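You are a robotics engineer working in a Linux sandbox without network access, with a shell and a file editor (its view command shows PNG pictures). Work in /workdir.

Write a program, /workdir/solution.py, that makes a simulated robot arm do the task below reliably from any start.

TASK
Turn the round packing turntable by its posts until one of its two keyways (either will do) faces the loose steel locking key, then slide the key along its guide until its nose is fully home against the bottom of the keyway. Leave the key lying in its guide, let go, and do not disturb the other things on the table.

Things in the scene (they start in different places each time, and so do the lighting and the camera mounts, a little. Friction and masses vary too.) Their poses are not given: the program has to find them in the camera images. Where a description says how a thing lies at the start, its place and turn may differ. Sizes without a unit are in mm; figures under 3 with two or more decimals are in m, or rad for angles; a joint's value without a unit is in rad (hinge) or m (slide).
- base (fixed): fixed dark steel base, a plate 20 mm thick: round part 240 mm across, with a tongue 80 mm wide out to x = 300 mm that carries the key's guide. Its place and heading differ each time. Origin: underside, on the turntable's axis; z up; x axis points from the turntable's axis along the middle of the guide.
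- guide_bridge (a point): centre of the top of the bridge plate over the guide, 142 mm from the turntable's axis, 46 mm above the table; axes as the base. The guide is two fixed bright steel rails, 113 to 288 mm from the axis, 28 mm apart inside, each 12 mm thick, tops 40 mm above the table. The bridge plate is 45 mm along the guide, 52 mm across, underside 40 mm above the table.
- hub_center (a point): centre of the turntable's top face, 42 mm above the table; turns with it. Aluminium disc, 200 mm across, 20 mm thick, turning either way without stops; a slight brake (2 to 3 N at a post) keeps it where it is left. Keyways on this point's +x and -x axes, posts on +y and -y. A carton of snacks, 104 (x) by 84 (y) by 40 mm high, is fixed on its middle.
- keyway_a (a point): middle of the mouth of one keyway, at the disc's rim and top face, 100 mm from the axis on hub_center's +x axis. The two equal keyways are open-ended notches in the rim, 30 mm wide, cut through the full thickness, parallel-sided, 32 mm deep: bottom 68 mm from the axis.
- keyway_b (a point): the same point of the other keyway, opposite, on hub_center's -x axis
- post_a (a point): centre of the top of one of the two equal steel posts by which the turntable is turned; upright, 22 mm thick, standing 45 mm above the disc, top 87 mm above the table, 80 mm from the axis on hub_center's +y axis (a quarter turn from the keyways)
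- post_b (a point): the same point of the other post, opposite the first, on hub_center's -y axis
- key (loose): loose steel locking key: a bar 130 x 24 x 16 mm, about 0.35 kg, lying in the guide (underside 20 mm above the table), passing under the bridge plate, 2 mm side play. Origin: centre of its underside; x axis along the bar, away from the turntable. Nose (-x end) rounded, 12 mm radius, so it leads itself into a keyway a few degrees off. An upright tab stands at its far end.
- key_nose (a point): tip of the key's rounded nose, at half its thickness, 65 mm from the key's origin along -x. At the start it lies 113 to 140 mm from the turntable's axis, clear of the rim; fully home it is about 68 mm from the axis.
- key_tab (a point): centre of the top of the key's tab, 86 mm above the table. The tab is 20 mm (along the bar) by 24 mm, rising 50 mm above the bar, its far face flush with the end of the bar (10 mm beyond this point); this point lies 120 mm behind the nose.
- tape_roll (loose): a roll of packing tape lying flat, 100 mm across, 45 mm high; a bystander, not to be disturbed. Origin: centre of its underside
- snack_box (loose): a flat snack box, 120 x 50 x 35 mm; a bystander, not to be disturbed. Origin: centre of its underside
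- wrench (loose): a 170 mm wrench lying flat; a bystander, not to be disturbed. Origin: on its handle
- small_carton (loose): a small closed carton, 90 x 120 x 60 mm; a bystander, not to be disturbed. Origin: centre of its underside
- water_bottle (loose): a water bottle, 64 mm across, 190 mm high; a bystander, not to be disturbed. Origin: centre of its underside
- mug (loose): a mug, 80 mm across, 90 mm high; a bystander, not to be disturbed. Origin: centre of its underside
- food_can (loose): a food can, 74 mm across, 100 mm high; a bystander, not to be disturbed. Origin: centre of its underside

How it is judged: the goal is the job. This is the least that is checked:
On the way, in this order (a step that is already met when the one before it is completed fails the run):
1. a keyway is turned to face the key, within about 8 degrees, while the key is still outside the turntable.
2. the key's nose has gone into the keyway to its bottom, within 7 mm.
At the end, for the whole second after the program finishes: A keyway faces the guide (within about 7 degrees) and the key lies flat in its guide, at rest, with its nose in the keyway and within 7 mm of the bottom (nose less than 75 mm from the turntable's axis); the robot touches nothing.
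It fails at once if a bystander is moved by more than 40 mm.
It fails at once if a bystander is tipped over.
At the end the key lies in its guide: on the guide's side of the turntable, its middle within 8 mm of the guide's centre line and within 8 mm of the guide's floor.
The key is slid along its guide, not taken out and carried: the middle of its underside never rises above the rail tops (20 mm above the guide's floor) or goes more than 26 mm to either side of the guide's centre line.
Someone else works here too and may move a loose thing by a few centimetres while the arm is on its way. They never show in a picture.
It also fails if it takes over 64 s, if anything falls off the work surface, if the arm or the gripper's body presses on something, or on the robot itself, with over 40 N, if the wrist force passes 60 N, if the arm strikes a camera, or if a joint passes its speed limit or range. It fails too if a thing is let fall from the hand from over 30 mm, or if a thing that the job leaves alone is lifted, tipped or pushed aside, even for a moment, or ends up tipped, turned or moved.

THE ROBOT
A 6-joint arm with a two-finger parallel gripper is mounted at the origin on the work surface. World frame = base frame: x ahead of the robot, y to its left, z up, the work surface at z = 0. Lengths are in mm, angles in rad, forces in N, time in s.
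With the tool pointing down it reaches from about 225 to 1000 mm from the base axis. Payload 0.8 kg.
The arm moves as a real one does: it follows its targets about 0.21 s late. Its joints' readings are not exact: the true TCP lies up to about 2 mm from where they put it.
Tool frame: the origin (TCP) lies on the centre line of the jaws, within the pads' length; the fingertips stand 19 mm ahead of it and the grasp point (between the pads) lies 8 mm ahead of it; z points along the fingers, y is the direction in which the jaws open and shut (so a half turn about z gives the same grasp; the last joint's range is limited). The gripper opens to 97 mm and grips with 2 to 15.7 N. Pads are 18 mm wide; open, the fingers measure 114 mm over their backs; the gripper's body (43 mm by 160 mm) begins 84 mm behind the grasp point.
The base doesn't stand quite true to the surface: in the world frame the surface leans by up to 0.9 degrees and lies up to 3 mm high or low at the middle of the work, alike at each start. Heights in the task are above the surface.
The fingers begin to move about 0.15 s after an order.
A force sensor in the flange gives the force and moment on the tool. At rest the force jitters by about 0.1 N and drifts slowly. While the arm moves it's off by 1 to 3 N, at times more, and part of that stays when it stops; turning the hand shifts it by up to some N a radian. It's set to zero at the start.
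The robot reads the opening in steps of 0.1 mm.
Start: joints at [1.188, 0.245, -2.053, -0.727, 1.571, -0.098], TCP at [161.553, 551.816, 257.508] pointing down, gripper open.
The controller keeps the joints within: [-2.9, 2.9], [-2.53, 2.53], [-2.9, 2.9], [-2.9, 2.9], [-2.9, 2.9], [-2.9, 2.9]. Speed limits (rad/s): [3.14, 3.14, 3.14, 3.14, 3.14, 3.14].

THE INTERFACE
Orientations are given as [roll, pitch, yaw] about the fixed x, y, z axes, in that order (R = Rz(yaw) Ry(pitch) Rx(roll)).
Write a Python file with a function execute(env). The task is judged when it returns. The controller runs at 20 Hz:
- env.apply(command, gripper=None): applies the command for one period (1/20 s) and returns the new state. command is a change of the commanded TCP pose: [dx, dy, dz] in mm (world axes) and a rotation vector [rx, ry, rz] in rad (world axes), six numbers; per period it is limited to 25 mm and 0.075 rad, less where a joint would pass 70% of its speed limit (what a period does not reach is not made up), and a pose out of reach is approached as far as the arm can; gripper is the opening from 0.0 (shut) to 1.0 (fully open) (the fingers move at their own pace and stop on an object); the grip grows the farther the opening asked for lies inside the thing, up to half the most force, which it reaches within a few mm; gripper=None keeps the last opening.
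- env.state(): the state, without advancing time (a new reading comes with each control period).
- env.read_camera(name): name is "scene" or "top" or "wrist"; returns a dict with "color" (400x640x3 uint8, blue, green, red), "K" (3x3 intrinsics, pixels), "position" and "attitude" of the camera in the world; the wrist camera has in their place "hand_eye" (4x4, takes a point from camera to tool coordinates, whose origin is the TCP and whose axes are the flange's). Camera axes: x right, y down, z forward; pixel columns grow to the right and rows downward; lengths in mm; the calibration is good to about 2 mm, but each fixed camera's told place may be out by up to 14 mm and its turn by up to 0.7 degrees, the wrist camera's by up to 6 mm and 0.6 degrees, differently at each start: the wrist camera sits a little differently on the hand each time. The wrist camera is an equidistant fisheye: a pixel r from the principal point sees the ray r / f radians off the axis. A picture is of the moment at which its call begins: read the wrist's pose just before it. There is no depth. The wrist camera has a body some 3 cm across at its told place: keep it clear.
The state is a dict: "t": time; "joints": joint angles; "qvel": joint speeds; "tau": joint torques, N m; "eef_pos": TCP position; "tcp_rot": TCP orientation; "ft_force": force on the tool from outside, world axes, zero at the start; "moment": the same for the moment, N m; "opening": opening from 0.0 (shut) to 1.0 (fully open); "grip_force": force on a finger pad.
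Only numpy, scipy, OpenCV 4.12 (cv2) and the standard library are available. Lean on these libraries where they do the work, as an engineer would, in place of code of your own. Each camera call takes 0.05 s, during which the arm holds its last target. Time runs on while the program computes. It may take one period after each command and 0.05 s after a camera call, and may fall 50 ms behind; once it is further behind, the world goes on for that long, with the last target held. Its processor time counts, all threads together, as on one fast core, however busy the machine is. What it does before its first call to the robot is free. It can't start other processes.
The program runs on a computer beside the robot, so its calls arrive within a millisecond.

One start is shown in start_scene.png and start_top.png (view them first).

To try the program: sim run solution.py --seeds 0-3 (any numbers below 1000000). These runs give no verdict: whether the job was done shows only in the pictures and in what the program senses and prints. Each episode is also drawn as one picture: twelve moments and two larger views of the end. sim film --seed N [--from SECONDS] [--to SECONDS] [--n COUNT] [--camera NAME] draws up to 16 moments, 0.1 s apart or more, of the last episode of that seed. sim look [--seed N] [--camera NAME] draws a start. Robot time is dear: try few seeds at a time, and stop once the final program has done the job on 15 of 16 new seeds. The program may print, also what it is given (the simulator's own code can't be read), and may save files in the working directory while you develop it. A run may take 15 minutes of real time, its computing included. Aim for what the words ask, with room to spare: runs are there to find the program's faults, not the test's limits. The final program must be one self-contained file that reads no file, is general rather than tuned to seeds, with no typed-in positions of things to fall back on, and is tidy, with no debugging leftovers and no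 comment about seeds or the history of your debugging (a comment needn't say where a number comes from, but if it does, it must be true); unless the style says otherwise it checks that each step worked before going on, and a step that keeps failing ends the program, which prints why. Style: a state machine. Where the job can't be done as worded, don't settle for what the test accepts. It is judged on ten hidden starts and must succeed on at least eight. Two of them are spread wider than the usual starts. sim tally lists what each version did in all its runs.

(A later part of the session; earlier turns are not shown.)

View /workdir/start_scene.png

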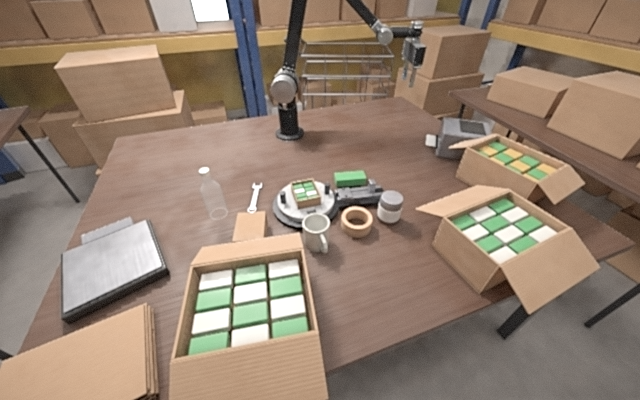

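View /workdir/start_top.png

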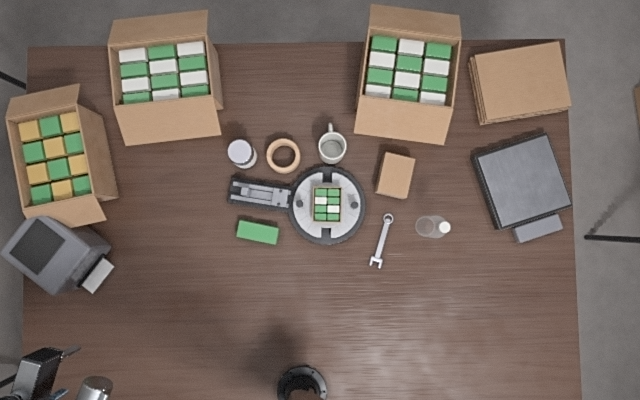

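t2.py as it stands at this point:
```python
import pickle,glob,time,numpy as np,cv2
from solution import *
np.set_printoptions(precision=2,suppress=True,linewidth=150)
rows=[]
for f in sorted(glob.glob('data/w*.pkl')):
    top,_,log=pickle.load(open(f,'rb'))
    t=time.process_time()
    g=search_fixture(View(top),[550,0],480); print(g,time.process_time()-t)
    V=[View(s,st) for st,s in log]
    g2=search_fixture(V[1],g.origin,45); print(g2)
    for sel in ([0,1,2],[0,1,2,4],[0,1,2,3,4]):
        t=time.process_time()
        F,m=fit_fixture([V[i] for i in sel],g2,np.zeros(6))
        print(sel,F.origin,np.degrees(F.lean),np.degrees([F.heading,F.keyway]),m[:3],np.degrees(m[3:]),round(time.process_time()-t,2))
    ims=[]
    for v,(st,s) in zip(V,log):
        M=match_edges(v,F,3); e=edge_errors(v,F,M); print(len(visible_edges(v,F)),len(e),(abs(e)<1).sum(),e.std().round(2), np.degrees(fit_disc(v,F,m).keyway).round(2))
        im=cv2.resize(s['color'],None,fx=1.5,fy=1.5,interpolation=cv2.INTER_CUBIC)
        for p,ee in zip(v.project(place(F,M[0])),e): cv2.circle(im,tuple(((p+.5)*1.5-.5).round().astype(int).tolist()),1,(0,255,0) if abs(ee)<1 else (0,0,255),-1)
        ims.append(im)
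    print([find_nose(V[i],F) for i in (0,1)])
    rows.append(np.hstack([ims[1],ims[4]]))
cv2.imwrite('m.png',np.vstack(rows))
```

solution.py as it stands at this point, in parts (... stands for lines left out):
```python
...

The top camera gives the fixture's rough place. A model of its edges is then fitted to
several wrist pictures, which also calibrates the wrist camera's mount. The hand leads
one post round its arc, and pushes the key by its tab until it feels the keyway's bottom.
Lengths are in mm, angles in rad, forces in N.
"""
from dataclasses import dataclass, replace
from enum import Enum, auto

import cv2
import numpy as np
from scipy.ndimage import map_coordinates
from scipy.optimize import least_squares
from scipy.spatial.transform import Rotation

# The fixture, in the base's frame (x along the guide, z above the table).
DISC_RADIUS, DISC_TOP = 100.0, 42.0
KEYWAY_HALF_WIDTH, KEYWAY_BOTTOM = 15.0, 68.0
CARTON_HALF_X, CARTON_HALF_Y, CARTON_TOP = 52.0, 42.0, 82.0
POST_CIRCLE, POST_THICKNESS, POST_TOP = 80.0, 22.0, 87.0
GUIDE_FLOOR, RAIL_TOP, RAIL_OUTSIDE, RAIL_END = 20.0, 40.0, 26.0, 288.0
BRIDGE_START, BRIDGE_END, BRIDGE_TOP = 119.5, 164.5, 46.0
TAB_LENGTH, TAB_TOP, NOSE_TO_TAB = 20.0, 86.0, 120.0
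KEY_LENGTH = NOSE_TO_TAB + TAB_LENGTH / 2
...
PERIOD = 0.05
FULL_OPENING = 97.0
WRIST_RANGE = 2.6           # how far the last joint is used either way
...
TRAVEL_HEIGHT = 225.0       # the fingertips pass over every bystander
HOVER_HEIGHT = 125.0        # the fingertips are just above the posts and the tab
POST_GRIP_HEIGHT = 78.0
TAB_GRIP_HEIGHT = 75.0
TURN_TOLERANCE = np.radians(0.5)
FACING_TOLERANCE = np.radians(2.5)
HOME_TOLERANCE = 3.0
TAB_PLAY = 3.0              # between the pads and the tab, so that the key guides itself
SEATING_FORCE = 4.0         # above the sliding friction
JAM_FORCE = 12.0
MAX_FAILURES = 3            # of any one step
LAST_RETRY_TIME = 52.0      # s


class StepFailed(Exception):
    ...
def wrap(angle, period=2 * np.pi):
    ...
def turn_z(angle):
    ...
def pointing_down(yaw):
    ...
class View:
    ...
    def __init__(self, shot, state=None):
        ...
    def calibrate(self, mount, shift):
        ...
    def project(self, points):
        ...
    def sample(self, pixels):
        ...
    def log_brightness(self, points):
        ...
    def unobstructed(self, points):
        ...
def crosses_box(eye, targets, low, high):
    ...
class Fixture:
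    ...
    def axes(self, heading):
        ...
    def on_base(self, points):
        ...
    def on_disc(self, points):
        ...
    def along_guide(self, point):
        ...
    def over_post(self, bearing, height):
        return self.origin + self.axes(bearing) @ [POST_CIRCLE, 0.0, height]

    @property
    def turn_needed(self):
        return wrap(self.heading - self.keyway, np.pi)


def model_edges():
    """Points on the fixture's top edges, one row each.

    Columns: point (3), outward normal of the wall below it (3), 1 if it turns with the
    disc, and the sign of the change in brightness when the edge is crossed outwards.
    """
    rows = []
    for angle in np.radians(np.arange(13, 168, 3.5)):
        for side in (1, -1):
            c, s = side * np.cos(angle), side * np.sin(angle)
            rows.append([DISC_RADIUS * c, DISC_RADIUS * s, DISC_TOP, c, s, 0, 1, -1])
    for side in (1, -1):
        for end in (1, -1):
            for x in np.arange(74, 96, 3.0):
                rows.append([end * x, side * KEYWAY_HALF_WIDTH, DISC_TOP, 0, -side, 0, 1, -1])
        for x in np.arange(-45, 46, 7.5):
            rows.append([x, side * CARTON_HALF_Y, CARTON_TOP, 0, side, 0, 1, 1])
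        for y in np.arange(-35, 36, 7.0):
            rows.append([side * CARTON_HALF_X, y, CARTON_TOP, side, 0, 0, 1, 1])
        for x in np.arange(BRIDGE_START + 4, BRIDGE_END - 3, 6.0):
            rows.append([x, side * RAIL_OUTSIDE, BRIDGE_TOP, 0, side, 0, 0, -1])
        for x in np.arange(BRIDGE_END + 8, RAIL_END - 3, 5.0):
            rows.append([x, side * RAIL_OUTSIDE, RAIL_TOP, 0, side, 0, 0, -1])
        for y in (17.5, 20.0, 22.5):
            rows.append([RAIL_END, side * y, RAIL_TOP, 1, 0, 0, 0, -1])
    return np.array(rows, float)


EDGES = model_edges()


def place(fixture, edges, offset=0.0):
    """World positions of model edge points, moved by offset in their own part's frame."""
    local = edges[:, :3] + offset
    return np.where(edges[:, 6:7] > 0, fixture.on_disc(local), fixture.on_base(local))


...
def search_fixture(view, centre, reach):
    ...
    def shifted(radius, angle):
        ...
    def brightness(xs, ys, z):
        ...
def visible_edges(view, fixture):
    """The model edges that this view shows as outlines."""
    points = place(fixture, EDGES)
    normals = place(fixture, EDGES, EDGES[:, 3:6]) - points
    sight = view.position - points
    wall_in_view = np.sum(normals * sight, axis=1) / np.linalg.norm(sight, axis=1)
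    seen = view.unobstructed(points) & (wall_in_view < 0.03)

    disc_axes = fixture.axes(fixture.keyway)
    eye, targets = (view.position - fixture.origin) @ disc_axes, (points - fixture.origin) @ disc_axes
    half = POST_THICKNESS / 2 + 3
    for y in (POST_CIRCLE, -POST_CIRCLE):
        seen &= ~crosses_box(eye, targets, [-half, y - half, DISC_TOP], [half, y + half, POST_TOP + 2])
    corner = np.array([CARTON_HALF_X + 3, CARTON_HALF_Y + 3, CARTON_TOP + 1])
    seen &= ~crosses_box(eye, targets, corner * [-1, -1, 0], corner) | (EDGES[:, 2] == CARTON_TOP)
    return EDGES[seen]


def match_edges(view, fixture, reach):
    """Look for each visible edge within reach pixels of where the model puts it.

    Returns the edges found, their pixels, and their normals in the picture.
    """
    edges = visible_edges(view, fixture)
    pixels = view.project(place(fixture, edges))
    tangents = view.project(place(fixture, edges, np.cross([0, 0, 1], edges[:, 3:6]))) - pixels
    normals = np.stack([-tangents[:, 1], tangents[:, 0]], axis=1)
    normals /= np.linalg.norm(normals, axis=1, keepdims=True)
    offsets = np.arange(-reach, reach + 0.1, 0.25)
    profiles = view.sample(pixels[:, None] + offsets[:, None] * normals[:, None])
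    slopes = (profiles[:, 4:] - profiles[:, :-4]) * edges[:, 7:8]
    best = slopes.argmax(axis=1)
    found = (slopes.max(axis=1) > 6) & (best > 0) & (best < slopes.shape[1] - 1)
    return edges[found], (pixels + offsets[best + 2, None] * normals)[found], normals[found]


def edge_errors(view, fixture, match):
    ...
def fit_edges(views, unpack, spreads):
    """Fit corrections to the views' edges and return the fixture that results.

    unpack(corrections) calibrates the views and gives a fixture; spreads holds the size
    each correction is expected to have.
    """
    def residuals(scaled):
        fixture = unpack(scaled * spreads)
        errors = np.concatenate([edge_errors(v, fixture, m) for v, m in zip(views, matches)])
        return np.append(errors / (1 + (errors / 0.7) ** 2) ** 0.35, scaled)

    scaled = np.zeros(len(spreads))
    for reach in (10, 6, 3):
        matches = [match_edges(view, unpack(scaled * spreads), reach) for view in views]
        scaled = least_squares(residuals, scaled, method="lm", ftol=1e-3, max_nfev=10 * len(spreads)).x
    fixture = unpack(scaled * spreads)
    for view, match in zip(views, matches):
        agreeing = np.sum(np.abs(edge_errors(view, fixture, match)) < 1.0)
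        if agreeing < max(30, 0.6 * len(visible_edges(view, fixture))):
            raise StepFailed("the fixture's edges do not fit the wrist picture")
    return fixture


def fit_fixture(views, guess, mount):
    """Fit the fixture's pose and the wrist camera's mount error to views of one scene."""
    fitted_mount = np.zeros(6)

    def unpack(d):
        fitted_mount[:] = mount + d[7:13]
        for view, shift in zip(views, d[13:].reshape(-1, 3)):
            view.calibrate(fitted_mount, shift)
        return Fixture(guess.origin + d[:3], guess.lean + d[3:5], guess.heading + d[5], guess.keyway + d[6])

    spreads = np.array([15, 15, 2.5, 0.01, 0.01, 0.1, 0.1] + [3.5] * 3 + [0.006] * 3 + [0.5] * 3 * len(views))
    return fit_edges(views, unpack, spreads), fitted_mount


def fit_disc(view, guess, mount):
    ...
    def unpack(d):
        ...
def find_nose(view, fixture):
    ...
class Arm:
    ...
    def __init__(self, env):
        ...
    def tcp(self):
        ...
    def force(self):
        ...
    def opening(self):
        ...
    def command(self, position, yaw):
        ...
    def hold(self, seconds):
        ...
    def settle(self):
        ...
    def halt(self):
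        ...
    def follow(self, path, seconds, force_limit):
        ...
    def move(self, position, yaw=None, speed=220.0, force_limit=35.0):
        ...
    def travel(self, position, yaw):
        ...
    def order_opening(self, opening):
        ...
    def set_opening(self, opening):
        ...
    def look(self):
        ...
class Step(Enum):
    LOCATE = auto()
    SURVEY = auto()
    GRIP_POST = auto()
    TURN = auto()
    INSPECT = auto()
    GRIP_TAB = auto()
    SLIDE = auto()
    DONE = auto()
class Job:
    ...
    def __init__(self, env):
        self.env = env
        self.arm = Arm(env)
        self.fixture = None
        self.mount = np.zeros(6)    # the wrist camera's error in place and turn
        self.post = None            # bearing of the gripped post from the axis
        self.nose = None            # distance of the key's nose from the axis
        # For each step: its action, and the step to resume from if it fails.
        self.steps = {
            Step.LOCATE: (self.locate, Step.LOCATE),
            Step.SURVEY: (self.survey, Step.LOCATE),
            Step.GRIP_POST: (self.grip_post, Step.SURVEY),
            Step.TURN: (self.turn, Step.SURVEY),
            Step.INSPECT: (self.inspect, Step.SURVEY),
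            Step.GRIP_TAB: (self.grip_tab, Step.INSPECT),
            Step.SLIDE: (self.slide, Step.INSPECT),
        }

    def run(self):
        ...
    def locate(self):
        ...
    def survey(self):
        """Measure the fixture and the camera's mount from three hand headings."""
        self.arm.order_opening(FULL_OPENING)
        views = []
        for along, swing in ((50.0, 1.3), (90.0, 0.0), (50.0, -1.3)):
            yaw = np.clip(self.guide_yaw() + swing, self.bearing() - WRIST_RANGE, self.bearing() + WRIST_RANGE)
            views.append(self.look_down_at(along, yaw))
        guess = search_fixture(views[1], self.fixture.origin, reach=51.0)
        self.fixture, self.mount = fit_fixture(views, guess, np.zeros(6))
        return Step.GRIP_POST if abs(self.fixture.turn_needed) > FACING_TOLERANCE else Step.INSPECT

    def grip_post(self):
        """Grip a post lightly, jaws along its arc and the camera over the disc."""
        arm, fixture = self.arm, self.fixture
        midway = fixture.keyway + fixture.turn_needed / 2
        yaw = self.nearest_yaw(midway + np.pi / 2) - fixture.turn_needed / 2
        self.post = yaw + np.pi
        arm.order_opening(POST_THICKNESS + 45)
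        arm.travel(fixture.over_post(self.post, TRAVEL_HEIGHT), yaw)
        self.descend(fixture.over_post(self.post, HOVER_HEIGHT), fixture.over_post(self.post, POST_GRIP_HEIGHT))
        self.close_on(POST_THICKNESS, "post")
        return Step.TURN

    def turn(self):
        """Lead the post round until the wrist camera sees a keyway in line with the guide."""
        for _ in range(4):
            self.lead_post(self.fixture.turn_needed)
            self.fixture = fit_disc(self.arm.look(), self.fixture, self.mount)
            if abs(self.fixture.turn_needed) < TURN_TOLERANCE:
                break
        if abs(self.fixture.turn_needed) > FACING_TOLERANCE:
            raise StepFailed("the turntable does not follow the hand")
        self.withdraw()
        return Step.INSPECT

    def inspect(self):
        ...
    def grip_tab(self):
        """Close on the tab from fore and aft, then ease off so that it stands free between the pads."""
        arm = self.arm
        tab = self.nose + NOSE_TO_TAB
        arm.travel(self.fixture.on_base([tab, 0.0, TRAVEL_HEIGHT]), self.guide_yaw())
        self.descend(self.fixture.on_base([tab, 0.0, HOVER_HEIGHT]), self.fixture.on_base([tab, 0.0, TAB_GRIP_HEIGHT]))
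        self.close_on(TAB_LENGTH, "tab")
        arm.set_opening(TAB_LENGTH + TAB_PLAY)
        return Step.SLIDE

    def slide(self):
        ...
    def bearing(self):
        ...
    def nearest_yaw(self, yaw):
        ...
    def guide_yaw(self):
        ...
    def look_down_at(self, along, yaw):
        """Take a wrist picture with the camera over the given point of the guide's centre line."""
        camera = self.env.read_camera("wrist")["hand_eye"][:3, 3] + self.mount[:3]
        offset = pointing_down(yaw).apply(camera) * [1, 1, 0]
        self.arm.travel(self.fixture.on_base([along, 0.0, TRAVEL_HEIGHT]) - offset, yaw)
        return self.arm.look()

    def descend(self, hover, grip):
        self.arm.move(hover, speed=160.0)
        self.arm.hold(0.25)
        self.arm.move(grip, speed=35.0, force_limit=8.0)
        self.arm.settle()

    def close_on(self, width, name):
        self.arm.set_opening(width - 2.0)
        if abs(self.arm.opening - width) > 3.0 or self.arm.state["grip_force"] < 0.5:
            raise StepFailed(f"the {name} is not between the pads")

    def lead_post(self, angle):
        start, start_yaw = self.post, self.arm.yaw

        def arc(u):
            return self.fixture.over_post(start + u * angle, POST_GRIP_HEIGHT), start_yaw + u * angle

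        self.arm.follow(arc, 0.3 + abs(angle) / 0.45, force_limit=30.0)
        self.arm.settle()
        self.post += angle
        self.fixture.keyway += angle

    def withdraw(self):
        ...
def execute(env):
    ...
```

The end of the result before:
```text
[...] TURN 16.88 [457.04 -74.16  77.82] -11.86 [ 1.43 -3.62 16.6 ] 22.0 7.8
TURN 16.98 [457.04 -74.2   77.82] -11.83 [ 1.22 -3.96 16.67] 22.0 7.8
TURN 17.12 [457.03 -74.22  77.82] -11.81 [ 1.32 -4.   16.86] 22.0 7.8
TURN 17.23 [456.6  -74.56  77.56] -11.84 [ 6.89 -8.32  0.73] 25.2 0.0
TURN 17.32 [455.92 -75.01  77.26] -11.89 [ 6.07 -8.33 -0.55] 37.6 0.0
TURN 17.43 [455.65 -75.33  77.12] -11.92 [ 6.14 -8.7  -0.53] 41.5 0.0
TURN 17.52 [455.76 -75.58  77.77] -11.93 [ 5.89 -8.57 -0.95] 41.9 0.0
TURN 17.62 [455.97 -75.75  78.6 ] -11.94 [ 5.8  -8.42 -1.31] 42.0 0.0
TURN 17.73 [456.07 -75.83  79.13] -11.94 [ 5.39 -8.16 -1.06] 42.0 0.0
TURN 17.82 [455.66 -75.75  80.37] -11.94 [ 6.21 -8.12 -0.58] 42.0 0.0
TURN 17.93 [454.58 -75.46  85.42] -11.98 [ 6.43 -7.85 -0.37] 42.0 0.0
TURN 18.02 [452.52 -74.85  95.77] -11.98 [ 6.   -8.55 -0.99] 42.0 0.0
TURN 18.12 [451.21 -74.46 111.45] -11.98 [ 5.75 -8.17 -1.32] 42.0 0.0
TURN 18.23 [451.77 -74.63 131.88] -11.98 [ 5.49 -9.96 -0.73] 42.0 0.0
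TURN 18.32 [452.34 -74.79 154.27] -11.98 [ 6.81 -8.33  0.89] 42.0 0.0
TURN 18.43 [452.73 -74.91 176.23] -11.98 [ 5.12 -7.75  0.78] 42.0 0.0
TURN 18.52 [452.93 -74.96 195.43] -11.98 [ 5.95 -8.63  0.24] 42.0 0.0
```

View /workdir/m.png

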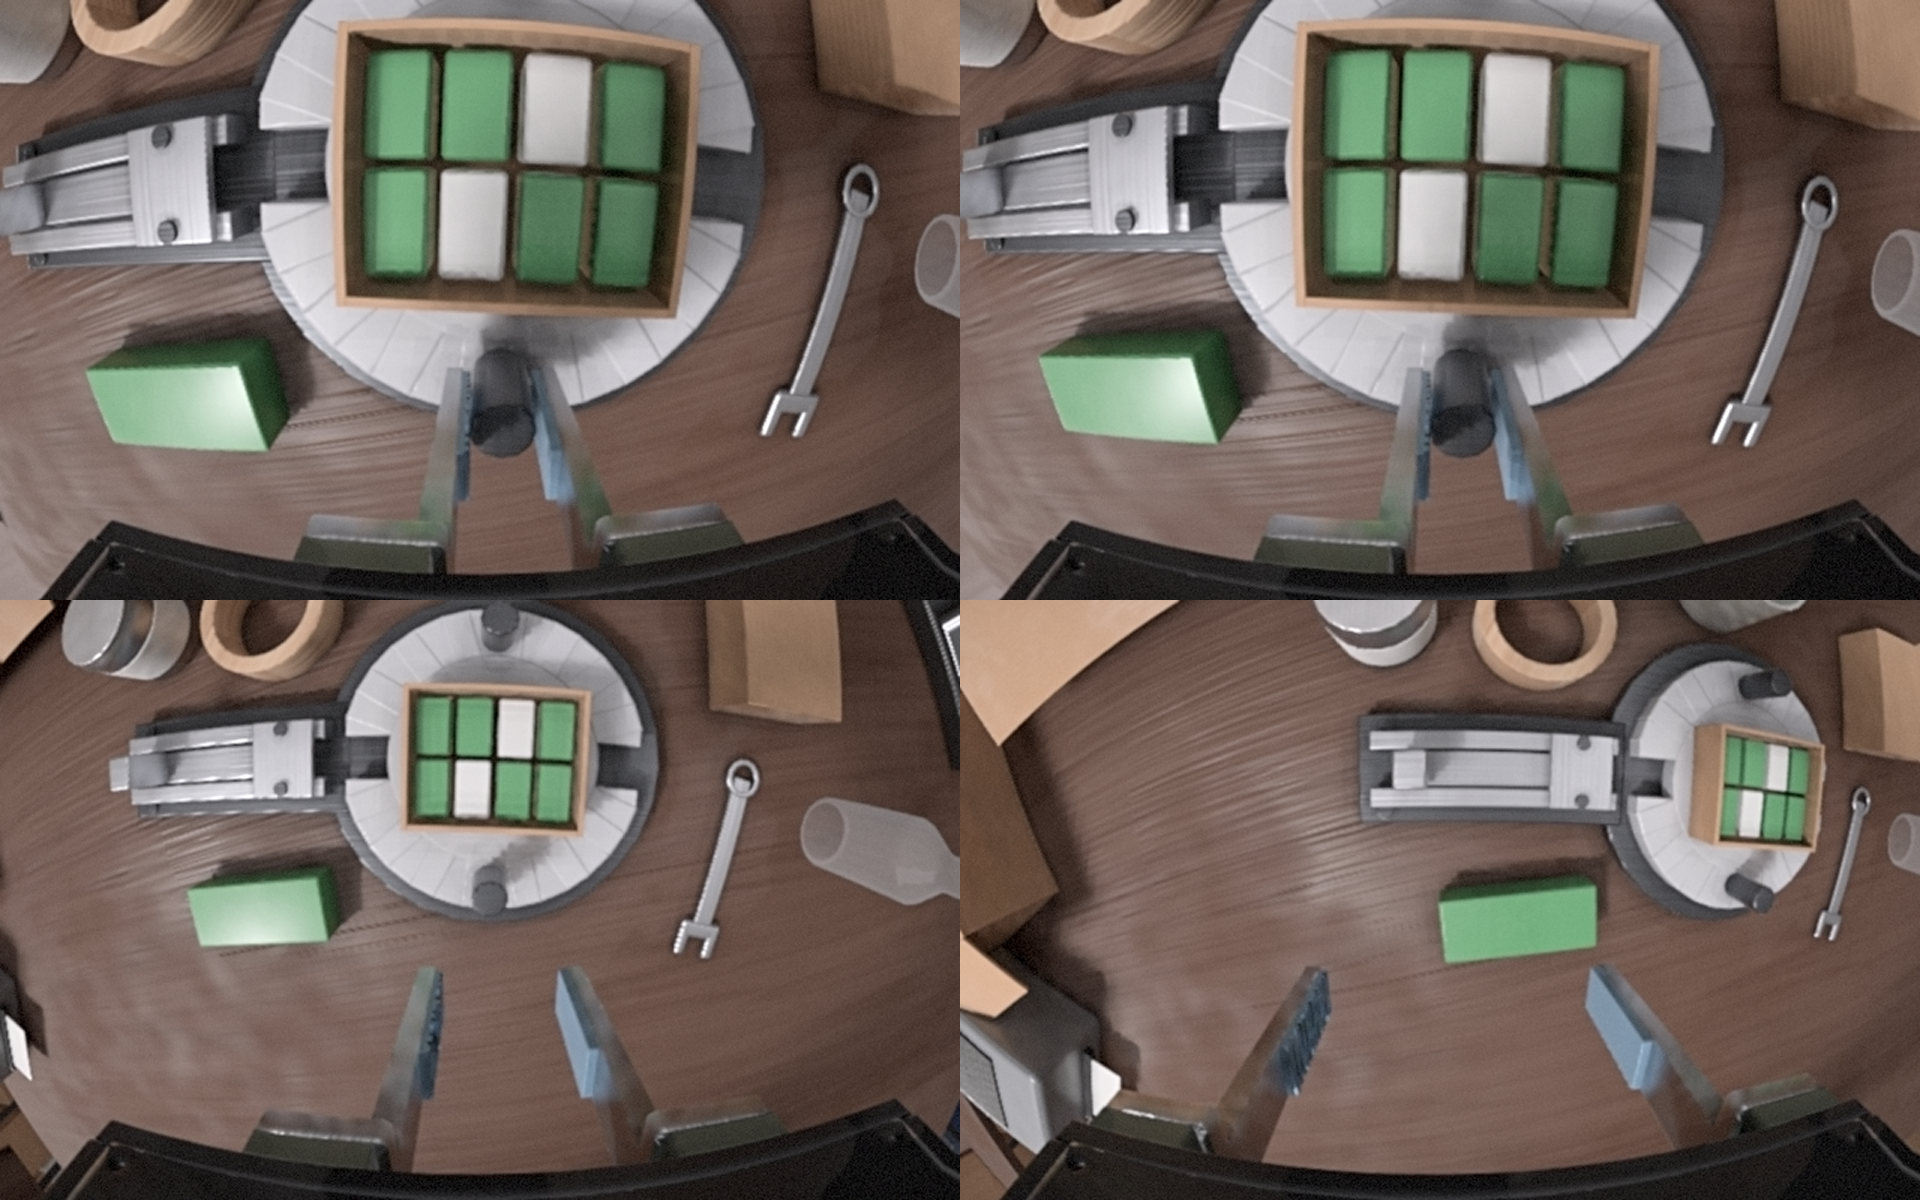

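```bash
cd /workdir; cat > t4.py <<'E'
import pickle,sys,numpy as np,cv2
from solution import *
np.set_printoptions(precision=2,suppress=True,linewidth=150)
log,shots,fx=pickle.load(open(sys.argv[1],'rb'))
F=Fixture(**fx[1][1]); m=fx[1][2]; F.keyway+=F.turn_needed
ims=[]
for k,n,st,d in shots:
    if n!='wrist' or k not in('TURN','INSPECT'): continue
    v=View(d,st)
    for dd in (-3,0,3):
      try: G=fit_disc(v,replace(F,keyway=F.keyway+np.radians(dd)),m); print(k,dd,np.degrees(G.turn_needed).round(2), v.position-(v.tcp+v.tool@(v.hand_eye[:3,3]+m[:3])))
      except StepFailed as e: print(e)
    G=fit_disc(v,F,m)
    M=match_edges(v,G,3); e=edge_errors(v,G,M); print(len(visible_edges(v,G)),len(e),(abs(e)<1).sum())
    im=cv2.resize(d['color'],None,fx=1.5,fy=1.5,interpolation=cv2.INTER_CUBIC)
    for p in v.project(place(G,visible_edges(v,G))): cv2.circle(im,tuple(((p+.5)*1.5-.5).round().astype(int).tolist()),2,(255,0,0),-1)
    for p,ee in zip(v.project(place(G,M[0])),e): cv2.circle(im,tuple(((p+.5)*1.5-.5).round().astype(int).tolist()),2,(0,255,0) if abs(ee)<1 else (0,0,255),-1)
    ims.append(im)
if len(ims)%2: ims.append(ims[0]*0)
cv2.imwrite('m.png',np.vstack([np.hstack(ims[i:i+2]) for i in range(0,len(ims),2)]))
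E
python3 t4.py data/r_534_-93.pkl
```

View /workdir/m.png

```text
TURN -3 2.35 [0.82 1.25 0.96]
TURN 0 1.96 [0.84 1.23 1.04]
TURN 3 -3.57 [0.84 1.37 1.18]
153 133 112
TURN -3 2.69 [0.71 1.39 1.06]
TURN 0 0.16 [0.74 1.27 0.85]
TURN 3 -1.46 [0.76 1.32 0.96]
152 129 112
INSPECT -3 4.67 [ 0.15  0.73 -0.07]
INSPECT 0 -3.67 [0.11 0.74 0.15]
INSPECT 3 -4.82 [0.11 0.77 0.27]
192 162 146
INSPECT -3 5.45 [ 0.4  -0.09  1.53]
INSPECT 0 -3.81 [ 0.35 -0.12  1.65]
INSPECT 3 -5.78 [ 0.38 -0.16  1.51]
140 110 97
```

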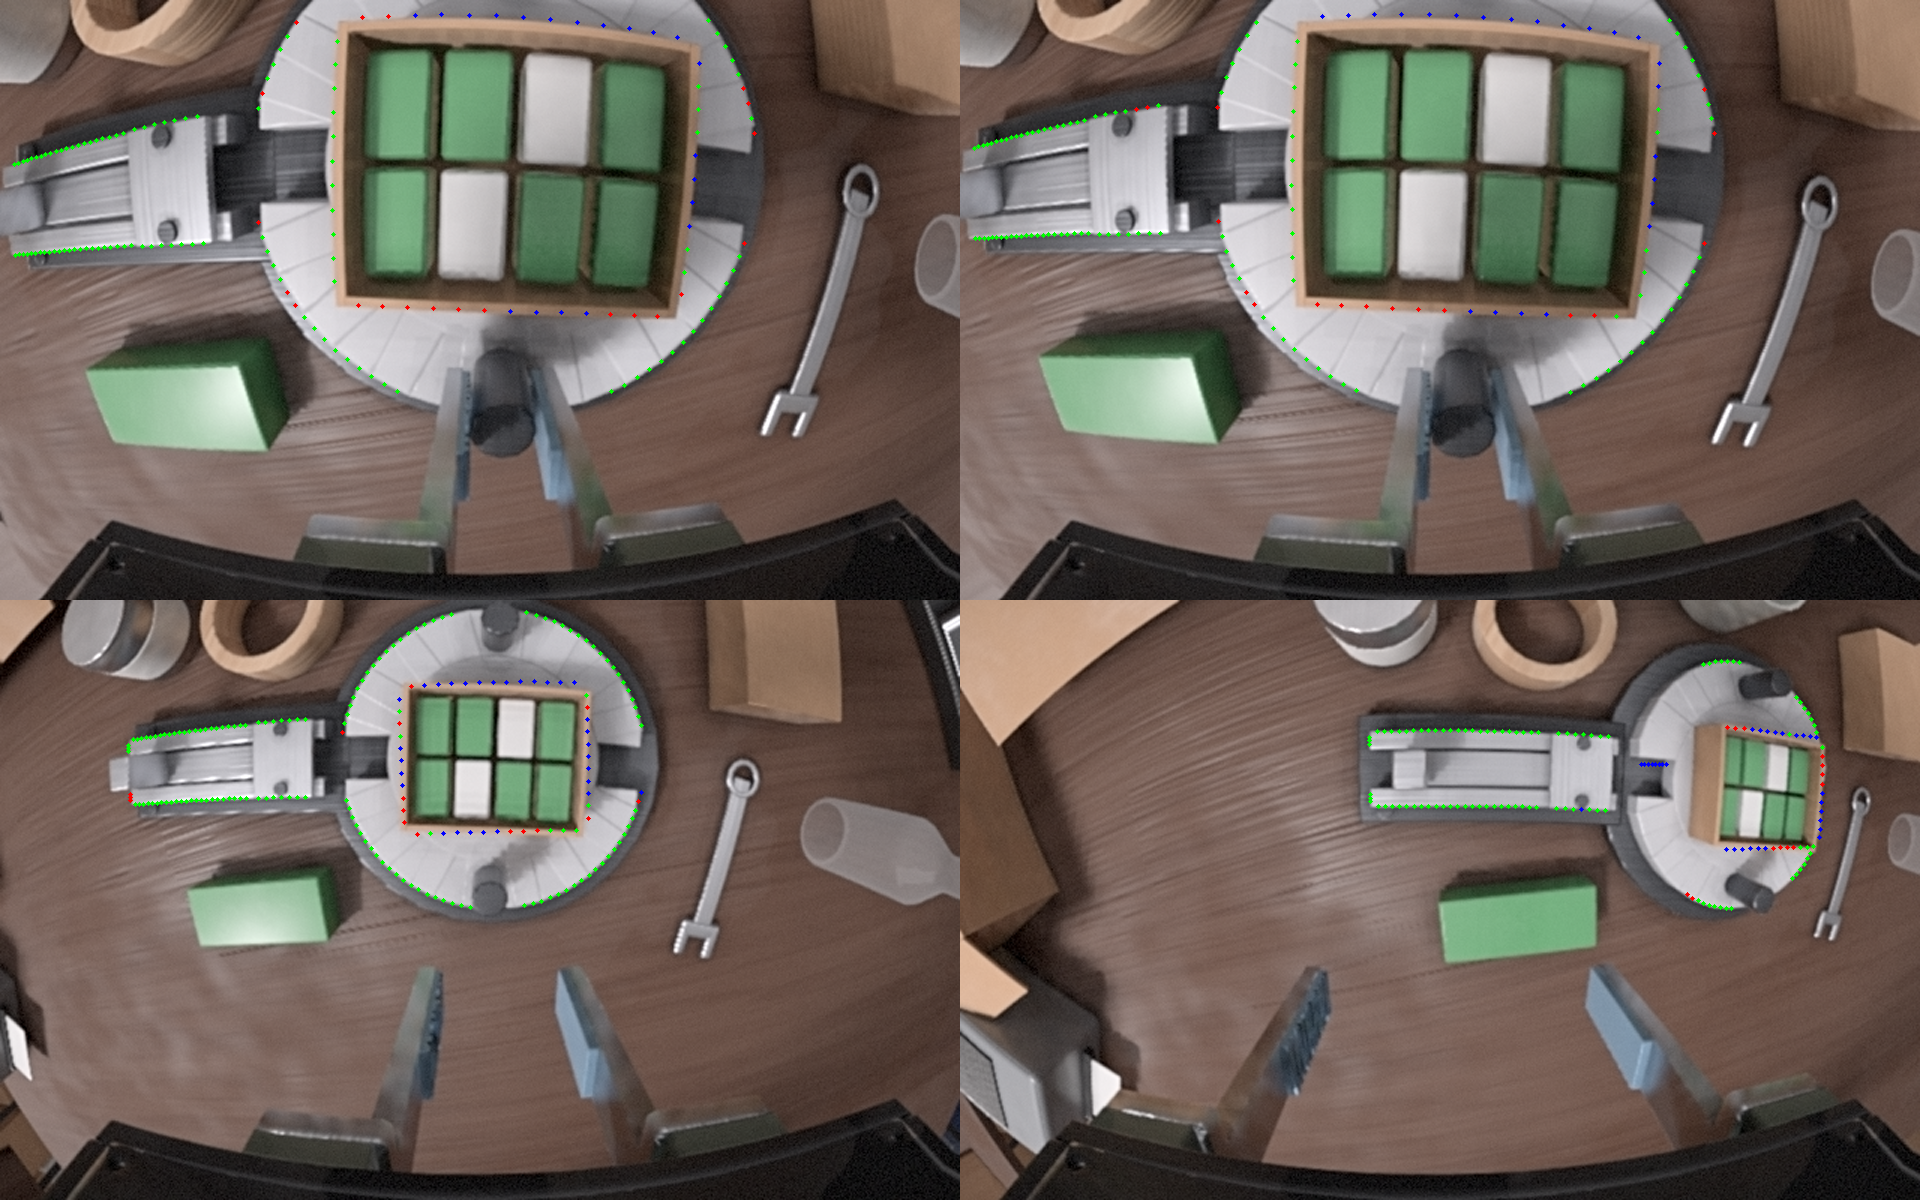

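```bash
cd /workdir; python3 - <<'E'
s=open('solution.py').read()
a=s.index("    def residuals(scaled):"); b=s.index("def fit_fixture")
s=s[:a]+'''    def errors(scaled):
        fixture = unpack(scaled * spreads)
        return np.concatenate([edge_errors(v, fixture, m) for v, m in zip(views, matches)])

    scaled = np.zeros(len(spreads))
    for reach, outlier in ((10, 6.0), (8, 3.0), (5, 1.5), (3, 0.8), (3, 0.8)):     # pixels
        matches = [match_edges(view, unpack(scaled * spreads), reach) for view in views]
        weights = 1 / np.hypot(1, errors(scaled) / outlier)
        scaled = least_squares(lambda x: np.append(weights * errors(x), x), scaled, ftol=1e-2).x
    fixture = unpack(scaled * spreads)
    for view, match in zip(views, matches):
        agreeing = np.sum(np.abs(edge_errors(view, fixture, match)) < 1.2)
        if agreeing < max(30, 0.55 * len(visible_edges(view, fixture))):
            raise StepFailed("the fixture's edges do not fit the wrist picture")
    return fixture


'''+s[b:]
s=s.replace("DISC_RADIUS, DISC_TOP = 100.0, 42.0","DISC_RADIUS, DISC_UNDERSIDE, DISC_TOP = 100.0, 22.0, 42.0")
s=s.replace("""                rows.append([end * x, side * KEYWAY_HALF_WIDTH, DISC_TOP, 0, -side, 0, 1, -1])
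""","""                for z in (DISC_UNDERSIDE, DISC_TOP):
                    rows.append([end * x, side * KEYWAY_HALF_WIDTH, z, 0, -side, 0, 1, -1])
""")
s=s.replace("""Points on the fixture's top edges, one row each.

    Columns: point (3), outward normal of the wall below it (3), 1 if it turns with the""","""Points on the fixture's level edges, one row each.

    Columns: point (3), outward normal of the wall it bounds (3), 1 if it turns with the""")
s=s.replace('''"""The model edges that this view shows as outlines."""''','''"""The model edges that this view shows as outlines: a hidden wall's top, a visible wall's foot."""''')
s=s.replace("""    seen = view.unobstructed(points) & (wall_in_view < 0.03)
""","""    is_foot = EDGES[:, 2] == DISC_UNDERSIDE
    seen = view.unobstructed(points) & ((wall_in_view > 0.02) == is_foot)
""")
open('solution.py','w').write(s)
E
python3 t4.py data/r_534_-93.pkl; cp m.png m2.png; python3 t2.py
```

View /workdir/m2.png

```text
TURN -3 1.69 [0.85 1.2  1.09]
TURN 0 1.59 [0.86 1.17 1.09]
TURN 3 1.21 [0.86 1.15 1.15]
173 152 119
TURN -3 -0.12 [0.81 1.14 1.04]
TURN 0 -0.42 [0.79 1.15 0.95]
TURN 3 -0.75 [0.81 1.15 1.03]
172 146 119
INSPECT -3 -0.17 [0.15 0.72 0.  ]
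INSPECT 0 -0.18 [ 0.15  0.73 -0.  ]
INSPECT 3 -0.18 [ 0.15  0.73 -0.  ]
223 178 172
INSPECT -3 -0.43 [ 0.27 -0.31  2.32]
INSPECT 0 -0.44 [ 0.27 -0.3   2.32]
INSPECT 3 -0.41 [ 0.26 -0.3   2.29]
146 124 105
Fixture(origin=array([550.,  15.,   0.]), lean=array([0., 0.]), heading=np.float64(1.8325957145940461), keyway=np.float64(-0.13962634015954636)) 0.031466319000000076
Fixture(origin=array([562.,   0.,   0.]), lean=array([0., 0.]), heading=np.float64(1.8675022996339325), keyway=np.float64(-0.17453292519943295))
[0, 1, 2] [563.28  -6.32   0.1 ] [-0.98 -0.32] [105.36  -7.87] [1.79 5.28 0.19] [-0.08  0.19 -0.04] 0.3
[0, 1, 2, 4] [563.3   -6.45  -0.  ] [-1.07  0.93] [105.58  -8.02] [3.05 3.93 0.01] [-0.3  -0.04 -0.13] 0.72
[0, 1, 2, 3, 4] [563.32  -6.4   -0.  ] [-0.97 -0.28] [105.34  -7.85] [2.49 4.8  0.01] [-0.17  0.07 -0.04] 0.96
93 89 89 0.29 -7.84
197 161 159 0.33 -7.84
130 116 114 0.39 -7.91
73 62 53 0.79 -8.4
149 126 120 0.47 -7.81
[np.float64(122.75), np.float64(122.75)]
Fixture(origin=array([544.,  -6.,   0.]), lean=array([0., 0.]), heading=np.float64(1.3788101090755203), keyway=np.float64(-3.12413936106985)) 0.03460209300000017
Fixture(origin=array([526.,  -6.,   0.]), lean=array([0., 0.]), heading=np.float64(1.3439035240356338), keyway=np.float64(0.0))
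[0, 1, 2] [530.82 -11.77  -0.43] [-0.89 -0.46] [77.86  0.08] [ 2.98  0.85 -0.84] [ 0.26  0.22 -0.02] 0.36
[0, 1, 2, 4] [530.9  -11.7   -0.54] [-0.83 -0.68] [77.84  0.13] [ 2.44  0.95 -1.06] [ 0.28  0.33 -0.02] 0.73
[0, 1, 2, 3, 4] [531.47 -11.89  -0.52] [-0.76 -0.45] [78.3   0.57] [ 2.67 -0.36 -1.02] [ 0.11  0.3  -0.47] 0.96
114 95 93 0.45 -0.1
148 126 121 0.44 0.47
154 124 119 0.51 0.57
71 59 56 0.57 1.0
139 123 119 0.44 0.6
Traceback (most recent call last):
  File "/workdir/t2.py", line 21, in <module>
    print([find_nose(V[i],F) for i in (0,1)])
           ~~~~~~~~~^^^^^^^^
  File "/workdir/solution.py", line 332, in find_nose
    raise StepFailed("the key's tab was not recognised")
solution.StepFailed: the key's tab was not recognised
```

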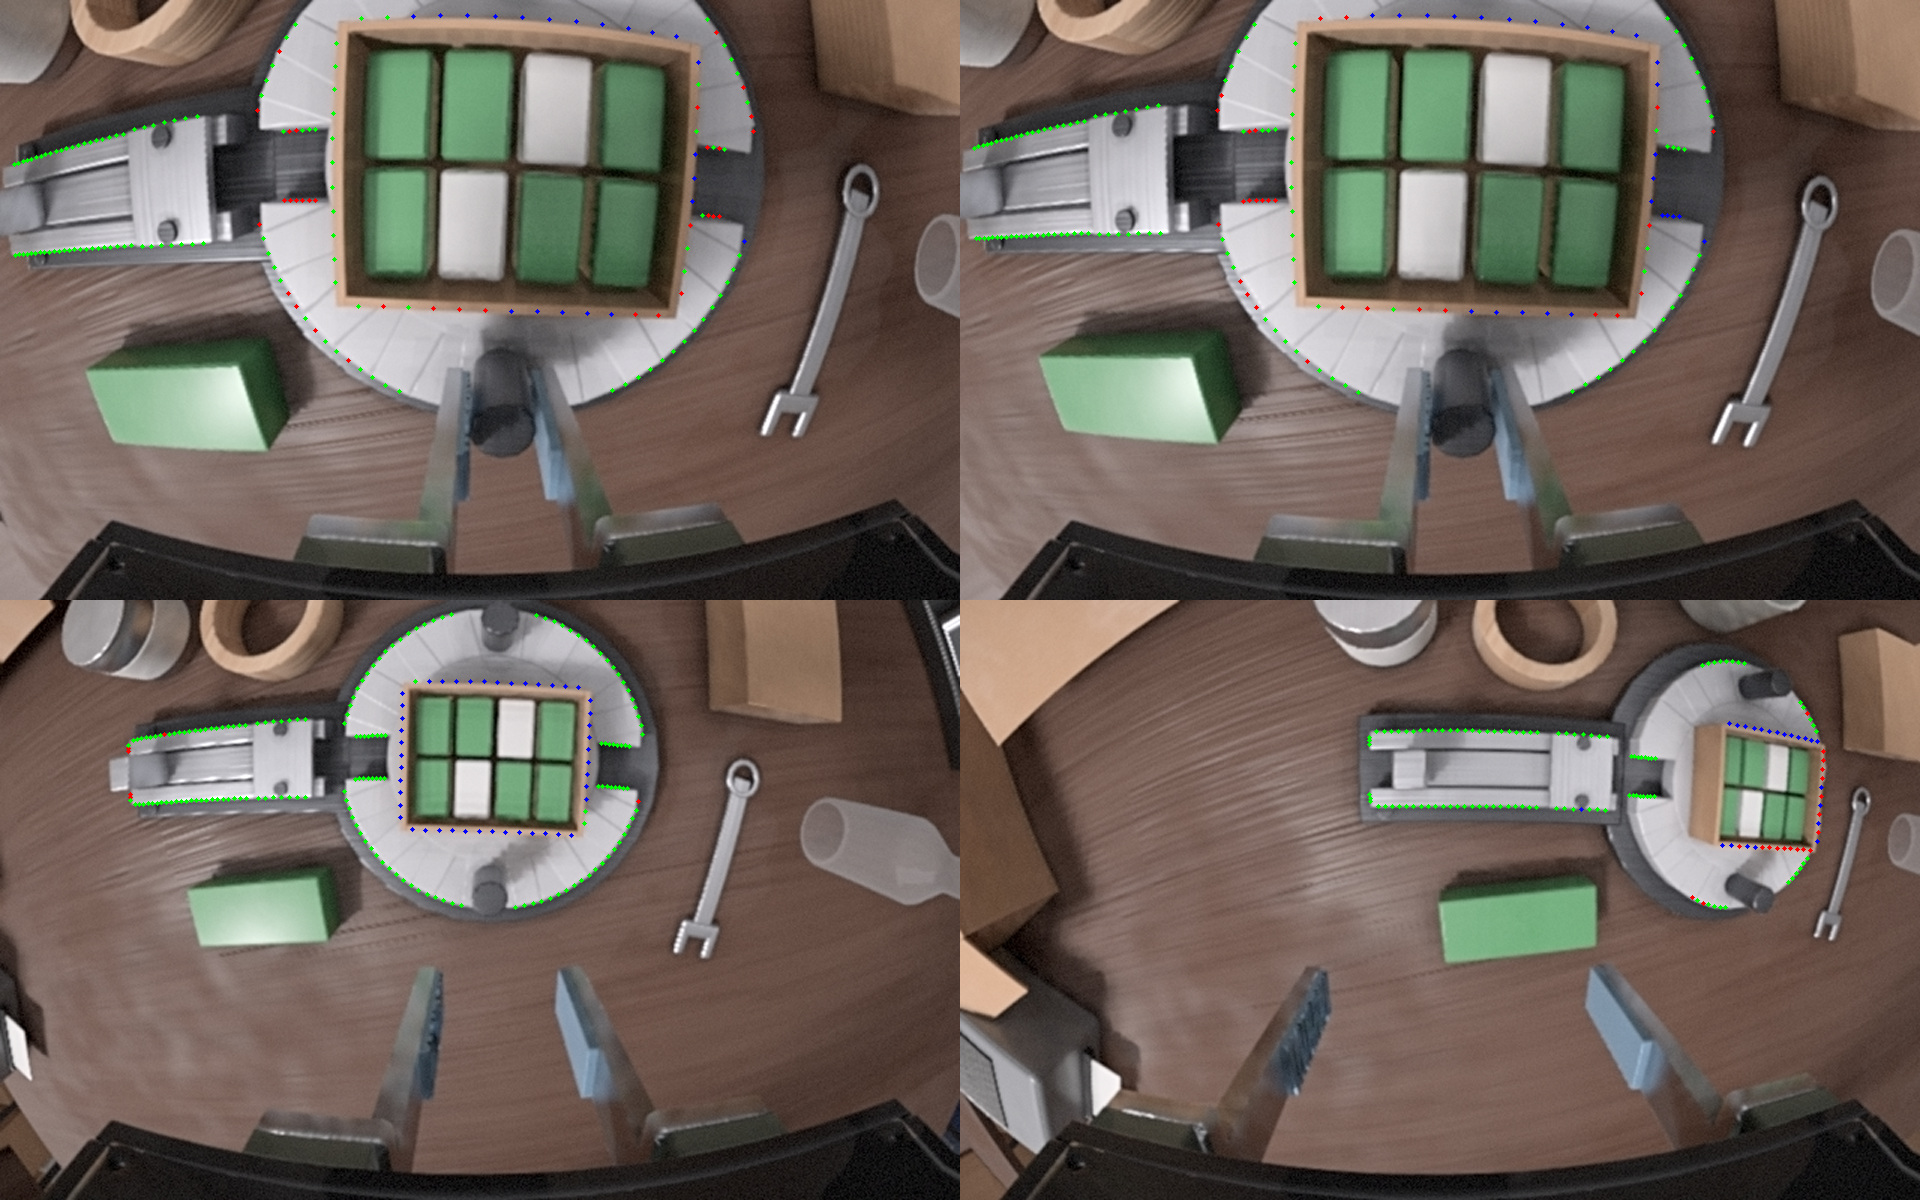

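```bash
cd /workdir; cat >> t4.py <<'E'
k,n,st,d=[s for s in shots if s[0]=='INSPECT'][0]
v=View(d,st); G=fit_disc(v,F,m)
E_=EDGES[EDGES[:,2]==82][::6]
for e in E_:
    print(e[:2],np.array([v.sample(v.project(place(G,e[None],e[None,3:6]*o)))[0] for o in np.arange(-7,5)]).round().astype(int))
E
python3 t4.py data/r_534_-93.pkl | tail -9
```

```text
146 124 105
[-45.  42.] [ 51  63  83 114 141 155 167 180 190 195 198 197]
[ 0. 42.] [ 84 108 122 135 144 139 121 106 107 111 115 116]
[45. 42.] [ 91 104 117 132 141 140 133 131 133 136 137 136]
[52.  0.] [ 78  95 106 117 133 143 140 130 126 131 134 131]
[-45. -42.] [ 47  43  41  50  86 129 153 165 177 187 192 195]
[  0. -42.] [ 47  53  51  56  84 122 146 159 171 181 184 184]
[ 45. -42.] [ 37  37  40  47  73 117 147 161 173 183 187 187]
[-52.   0.] [ 43  43  47  77 121 148 159 167 177 184 187 189]
```

```bash
cd /workdir; python3 - <<'E'
s=open('solution.py').read()
def rep(a,b):
    global s
    assert s.count(a)==1,a
    s=s.replace(a,b)
a=s.index("def model_edges"); b=s.index("def place(")
s=s[:a]+'''def model_edges():
    """Points on the level edges where bright metal borders the dark base, one row each.

    Columns: the point (3), the outward normal of the wall it bounds (3), and its part.
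    """
    rows = []
    for side in (1, -1):
        for angle in np.radians(np.arange(16, 165, 4.0)):
            c, s = side * np.cos(angle), side * np.sin(angle)
            rows.append([DISC_RADIUS * c, DISC_RADIUS * s, DISC_TOP, c, s, 0, RIM])
        for x, end, z in product(np.arange(74, 95, 2.0), (1, -1), (DISC_UNDERSIDE, DISC_TOP)):
            rows.append([end * x, side * KEYWAY_HALF_WIDTH, z, 0, -side, 0, KEYWAY])
        for x in np.arange(BRIDGE_START + 4, BRIDGE_END - 3, 6.0):
            rows.append([x, side * RAIL_OUTSIDE, BRIDGE_TOP, 0, side, 0, GUIDE])
        for x in np.arange(BRIDGE_END + 8, RAIL_END - 3, 5.0):
            rows.append([x, side * RAIL_OUTSIDE, RAIL_TOP, 0, side, 0, GUIDE])
        for y in (17.5, 20.0, 22.5):
            rows.append([RAIL_END, side * y, RAIL_TOP, 1, 0, 0, GUIDE])
    return np.array(rows, float)


RIM, KEYWAY, GUIDE = range(3)
EDGES = model_edges()


'''+s[b:]
rep("from enum import Enum, auto\n","from enum import Enum, auto\nfrom itertools import product\n")
rep("np.where(edges[:, 6:7] > 0, fixture.on_disc(local), fixture.on_base(local))","np.where(edges[:, 6:] == GUIDE, fixture.on_base(local), fixture.on_disc(local))")
rep(" | (EDGES[:, 2] == CARTON_TOP)","")
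rep("slopes = (profiles[:, 4:] - profiles[:, :-4]) * edges[:, 7:8]","slopes = profiles[:, :-4] - profiles[:, 4:]")
a=s.index("    for view, match in zip(views, matches):\n        agreeing"); b=s.index("def fit_fixture")
s=s[:a]+'''    expected = np.concatenate([visible_edges(view, fixture)[:, 6] for view in views])
    agreeing = np.concatenate([match[0][:, 6] for match in matches])[np.abs(errors(scaled)) < 1.5]
    for part, name in ((RIM, "rim"), (KEYWAY, "keyway"), (GUIDE, "guide")):
        if np.sum(agreeing == part) < max(8, 0.4 * np.sum(expected == part)):
            raise StepFailed(f"the {name}'s edges do not fit the wrist picture")
    return fixture


'''+s[b:]
rep("(90.0, 0.0)","(120.0, 0.0)")
rep("TAB_PLAY = 3.0              # between the pads and the tab, so that the key guides itself","PLAY = 3.0                  # left between the pads and the post or tab, so that nothing binds")
rep("""        self.close_on(TAB_LENGTH, "tab")
        arm.set_opening(TAB_LENGTH + TAB_PLAY)
""","""        self.enclose(TAB_LENGTH, "tab")
""")
rep("TAB_PLAY","PLAY")
rep('self.close_on(POST_THICKNESS, "post")','self.enclose(POST_THICKNESS, "post")')
rep('''    def close_on(self, width, name):
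''','''    def enclose(self, width, name):
        """Close on a thing to feel that it is there, then ease off to leave it some play."""
''')
rep('''is not between the pads")
''','''is not between the pads")
        self.arm.set_opening(self.arm.opening + PLAY)
''')
rep('"""Close on the tab from fore and aft, then ease off so that it stands free between the pads."""','"""Take the tab between the pads, jaws along the guide."""')
rep('"""Grip a post lightly, jaws','"""Take a post between the pads, jaws')
rep('''        for _ in range(4):
            self.lead_post(self.fixture.turn_needed)
''','''        side = 0.0      # against which pad the post lies
        for _ in range(4):
            angle = self.fixture.turn_needed
            self.swing_hand(angle + (np.sign(angle) - side) * PLAY / 2 / POST_CIRCLE)
            side = np.sign(angle)
            self.fixture.keyway += angle
''')
rep("def lead_post(self, angle):\n",'def swing_hand(self, angle):\n        """Carry the hand round the posts\' circle, turning it as it goes."""\n')
rep("        self.post += angle\n        self.fixture.keyway += angle\n","        self.post += angle\n")
rep("# bearing of the gripped post from the axis","# the hand's bearing from the axis while it is on a post")
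rep('''        camera = self.env.read_camera("wrist")["hand_eye"][:3, 3] + self.mount[:3]
        offset = pointing_down(yaw).apply(camera) * [1, 1, 0]
''','''        offset = pointing_down(yaw).apply(self.camera_on_hand + self.mount[:3]) * [1, 1, 0]
''')
rep("        self.fixture = None\n","        self.camera_on_hand = env.read_camera(\"wrist\")[\"hand_eye\"][:3, 3]\n        self.fixture = None\n")
open('solution.py','w').write(s)
E
sed -i 's/s.log=\[\];/s.log=[]; s.step="";/' dbg_tail.py
python3 t4.py data/r_534_-93.pkl | head -16;  (cat solution.py dbg_tail.py; echo STOP=50) > dbg.py; sim run dbg.py --seeds 0-1
```

```text
TURN -3 1.52 [0.77 1.26 0.88]
TURN 0 1.5 [0.77 1.26 0.88]
TURN 3 1.47 [0.74 1.19 0.78]
125 122 99
TURN -3 -0.31 [0.69 1.22 0.82]
TURN 0 -0.5 [0.68 1.23 0.8 ]
TURN 3 -0.58 [0.69 1.27 0.8 ]
124 118 99
INSPECT -3 -0.15 [ 0.18  0.73 -0.01]
INSPECT 0 -0.15 [ 0.18  0.73 -0.01]
INSPECT 3 -0.16 [ 0.18  0.73 -0.01]
174 174 167
INSPECT -3 -0.34 [ 0.42 -0.03  1.55]
INSPECT 0 -0.37 [ 0.42 -0.03  1.52]
INSPECT 3 -0.36 [ 0.42 -0.02  1.6 ]
114 113 111
seed 0: ran (34.22 s, 0.07 s of it while the program computed)
  peaks (forces smoothed over 0.04 s; joint_speed as a share of its limit): {'wrist_N': 6.07, 'joint_speed': 0.5}
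  printed:
    LOCATE t=0.1 need 51.00 nose None open 97.0 grip 0.0
    SURVEY t=8.6 need 51.83 nose None open 97.0 grip 0.0 [534.34 -93.39   0.78] [-0.29  0.15] 76.0 [2.67 0.18 1.52] [-0.16  0.18  0.  ]
    GRIP_POST t=13.6 need 51.83 nose None open 24.9 grip 0.0
    TURN t=18.1 need 0.25 nose None open 42.0 grip 0.0
    INSPECT t=19.9 need 0.40 nose 136.8 open 97.0 grip 0.0
    GRIP_TAB t=24.9 need 0.40 nose 136.8 open 23.2 grip 0.0
    SLIDE t=31.7 need 0.40 nose 67.9 open 42.0 grip 0.0
    INSPECT t=32.9 need 0.47 nose 67.2 open 97.0 grip 0.0
    Done: keyway +0.5 degrees from the guide, nose 67.2 mm from the axis.
seed 1: ran (36.18 s, 0.08 s of it while the program computed)
  peaks (forces smoothed over 0.04 s; joint_speed as a share of its limit): {'wrist_N': 6.36, 'joint_speed': 0.48}
  printed:
    LOCATE t=0.1 need -67.00 nose None open 97.0 grip 0.0
    SURVEY t=8.3 need -66.80 nose None open 97.0 grip 0.0 [563.36  -6.25   0.21] [-0.7  -0.51] 105.3 [2.07 5.45 0.42] [-0.05  0.15 -0.01]
    GRIP_POST t=15.6 need -66.80 nose None open 24.9 grip 0.0
    TURN t=20.6 need 0.00 nose None open 42.0 grip 0.0
    INSPECT t=22.4 need 0.32 nose 123.8 open 97.0 grip 0.0
    GRIP_TAB t=27.3 need 0.32 nose 123.8 open 23.3 grip 0.0
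    SLIDE t=33.5 need 0.32 nose 68.0 open 42.0 grip 0.0
    INSPECT t=34.8 need 0.31 nose 67.5 open 97.0 grip 0.0
    Done: keyway +0.3 degrees from the guide, nose 67.5 mm from the axis.
seed 0 drawn, picture: /workdir/pics/film_10_0.png
seed 1 drawn, picture: /workdir/pics/film_10_1.png
2 run
```

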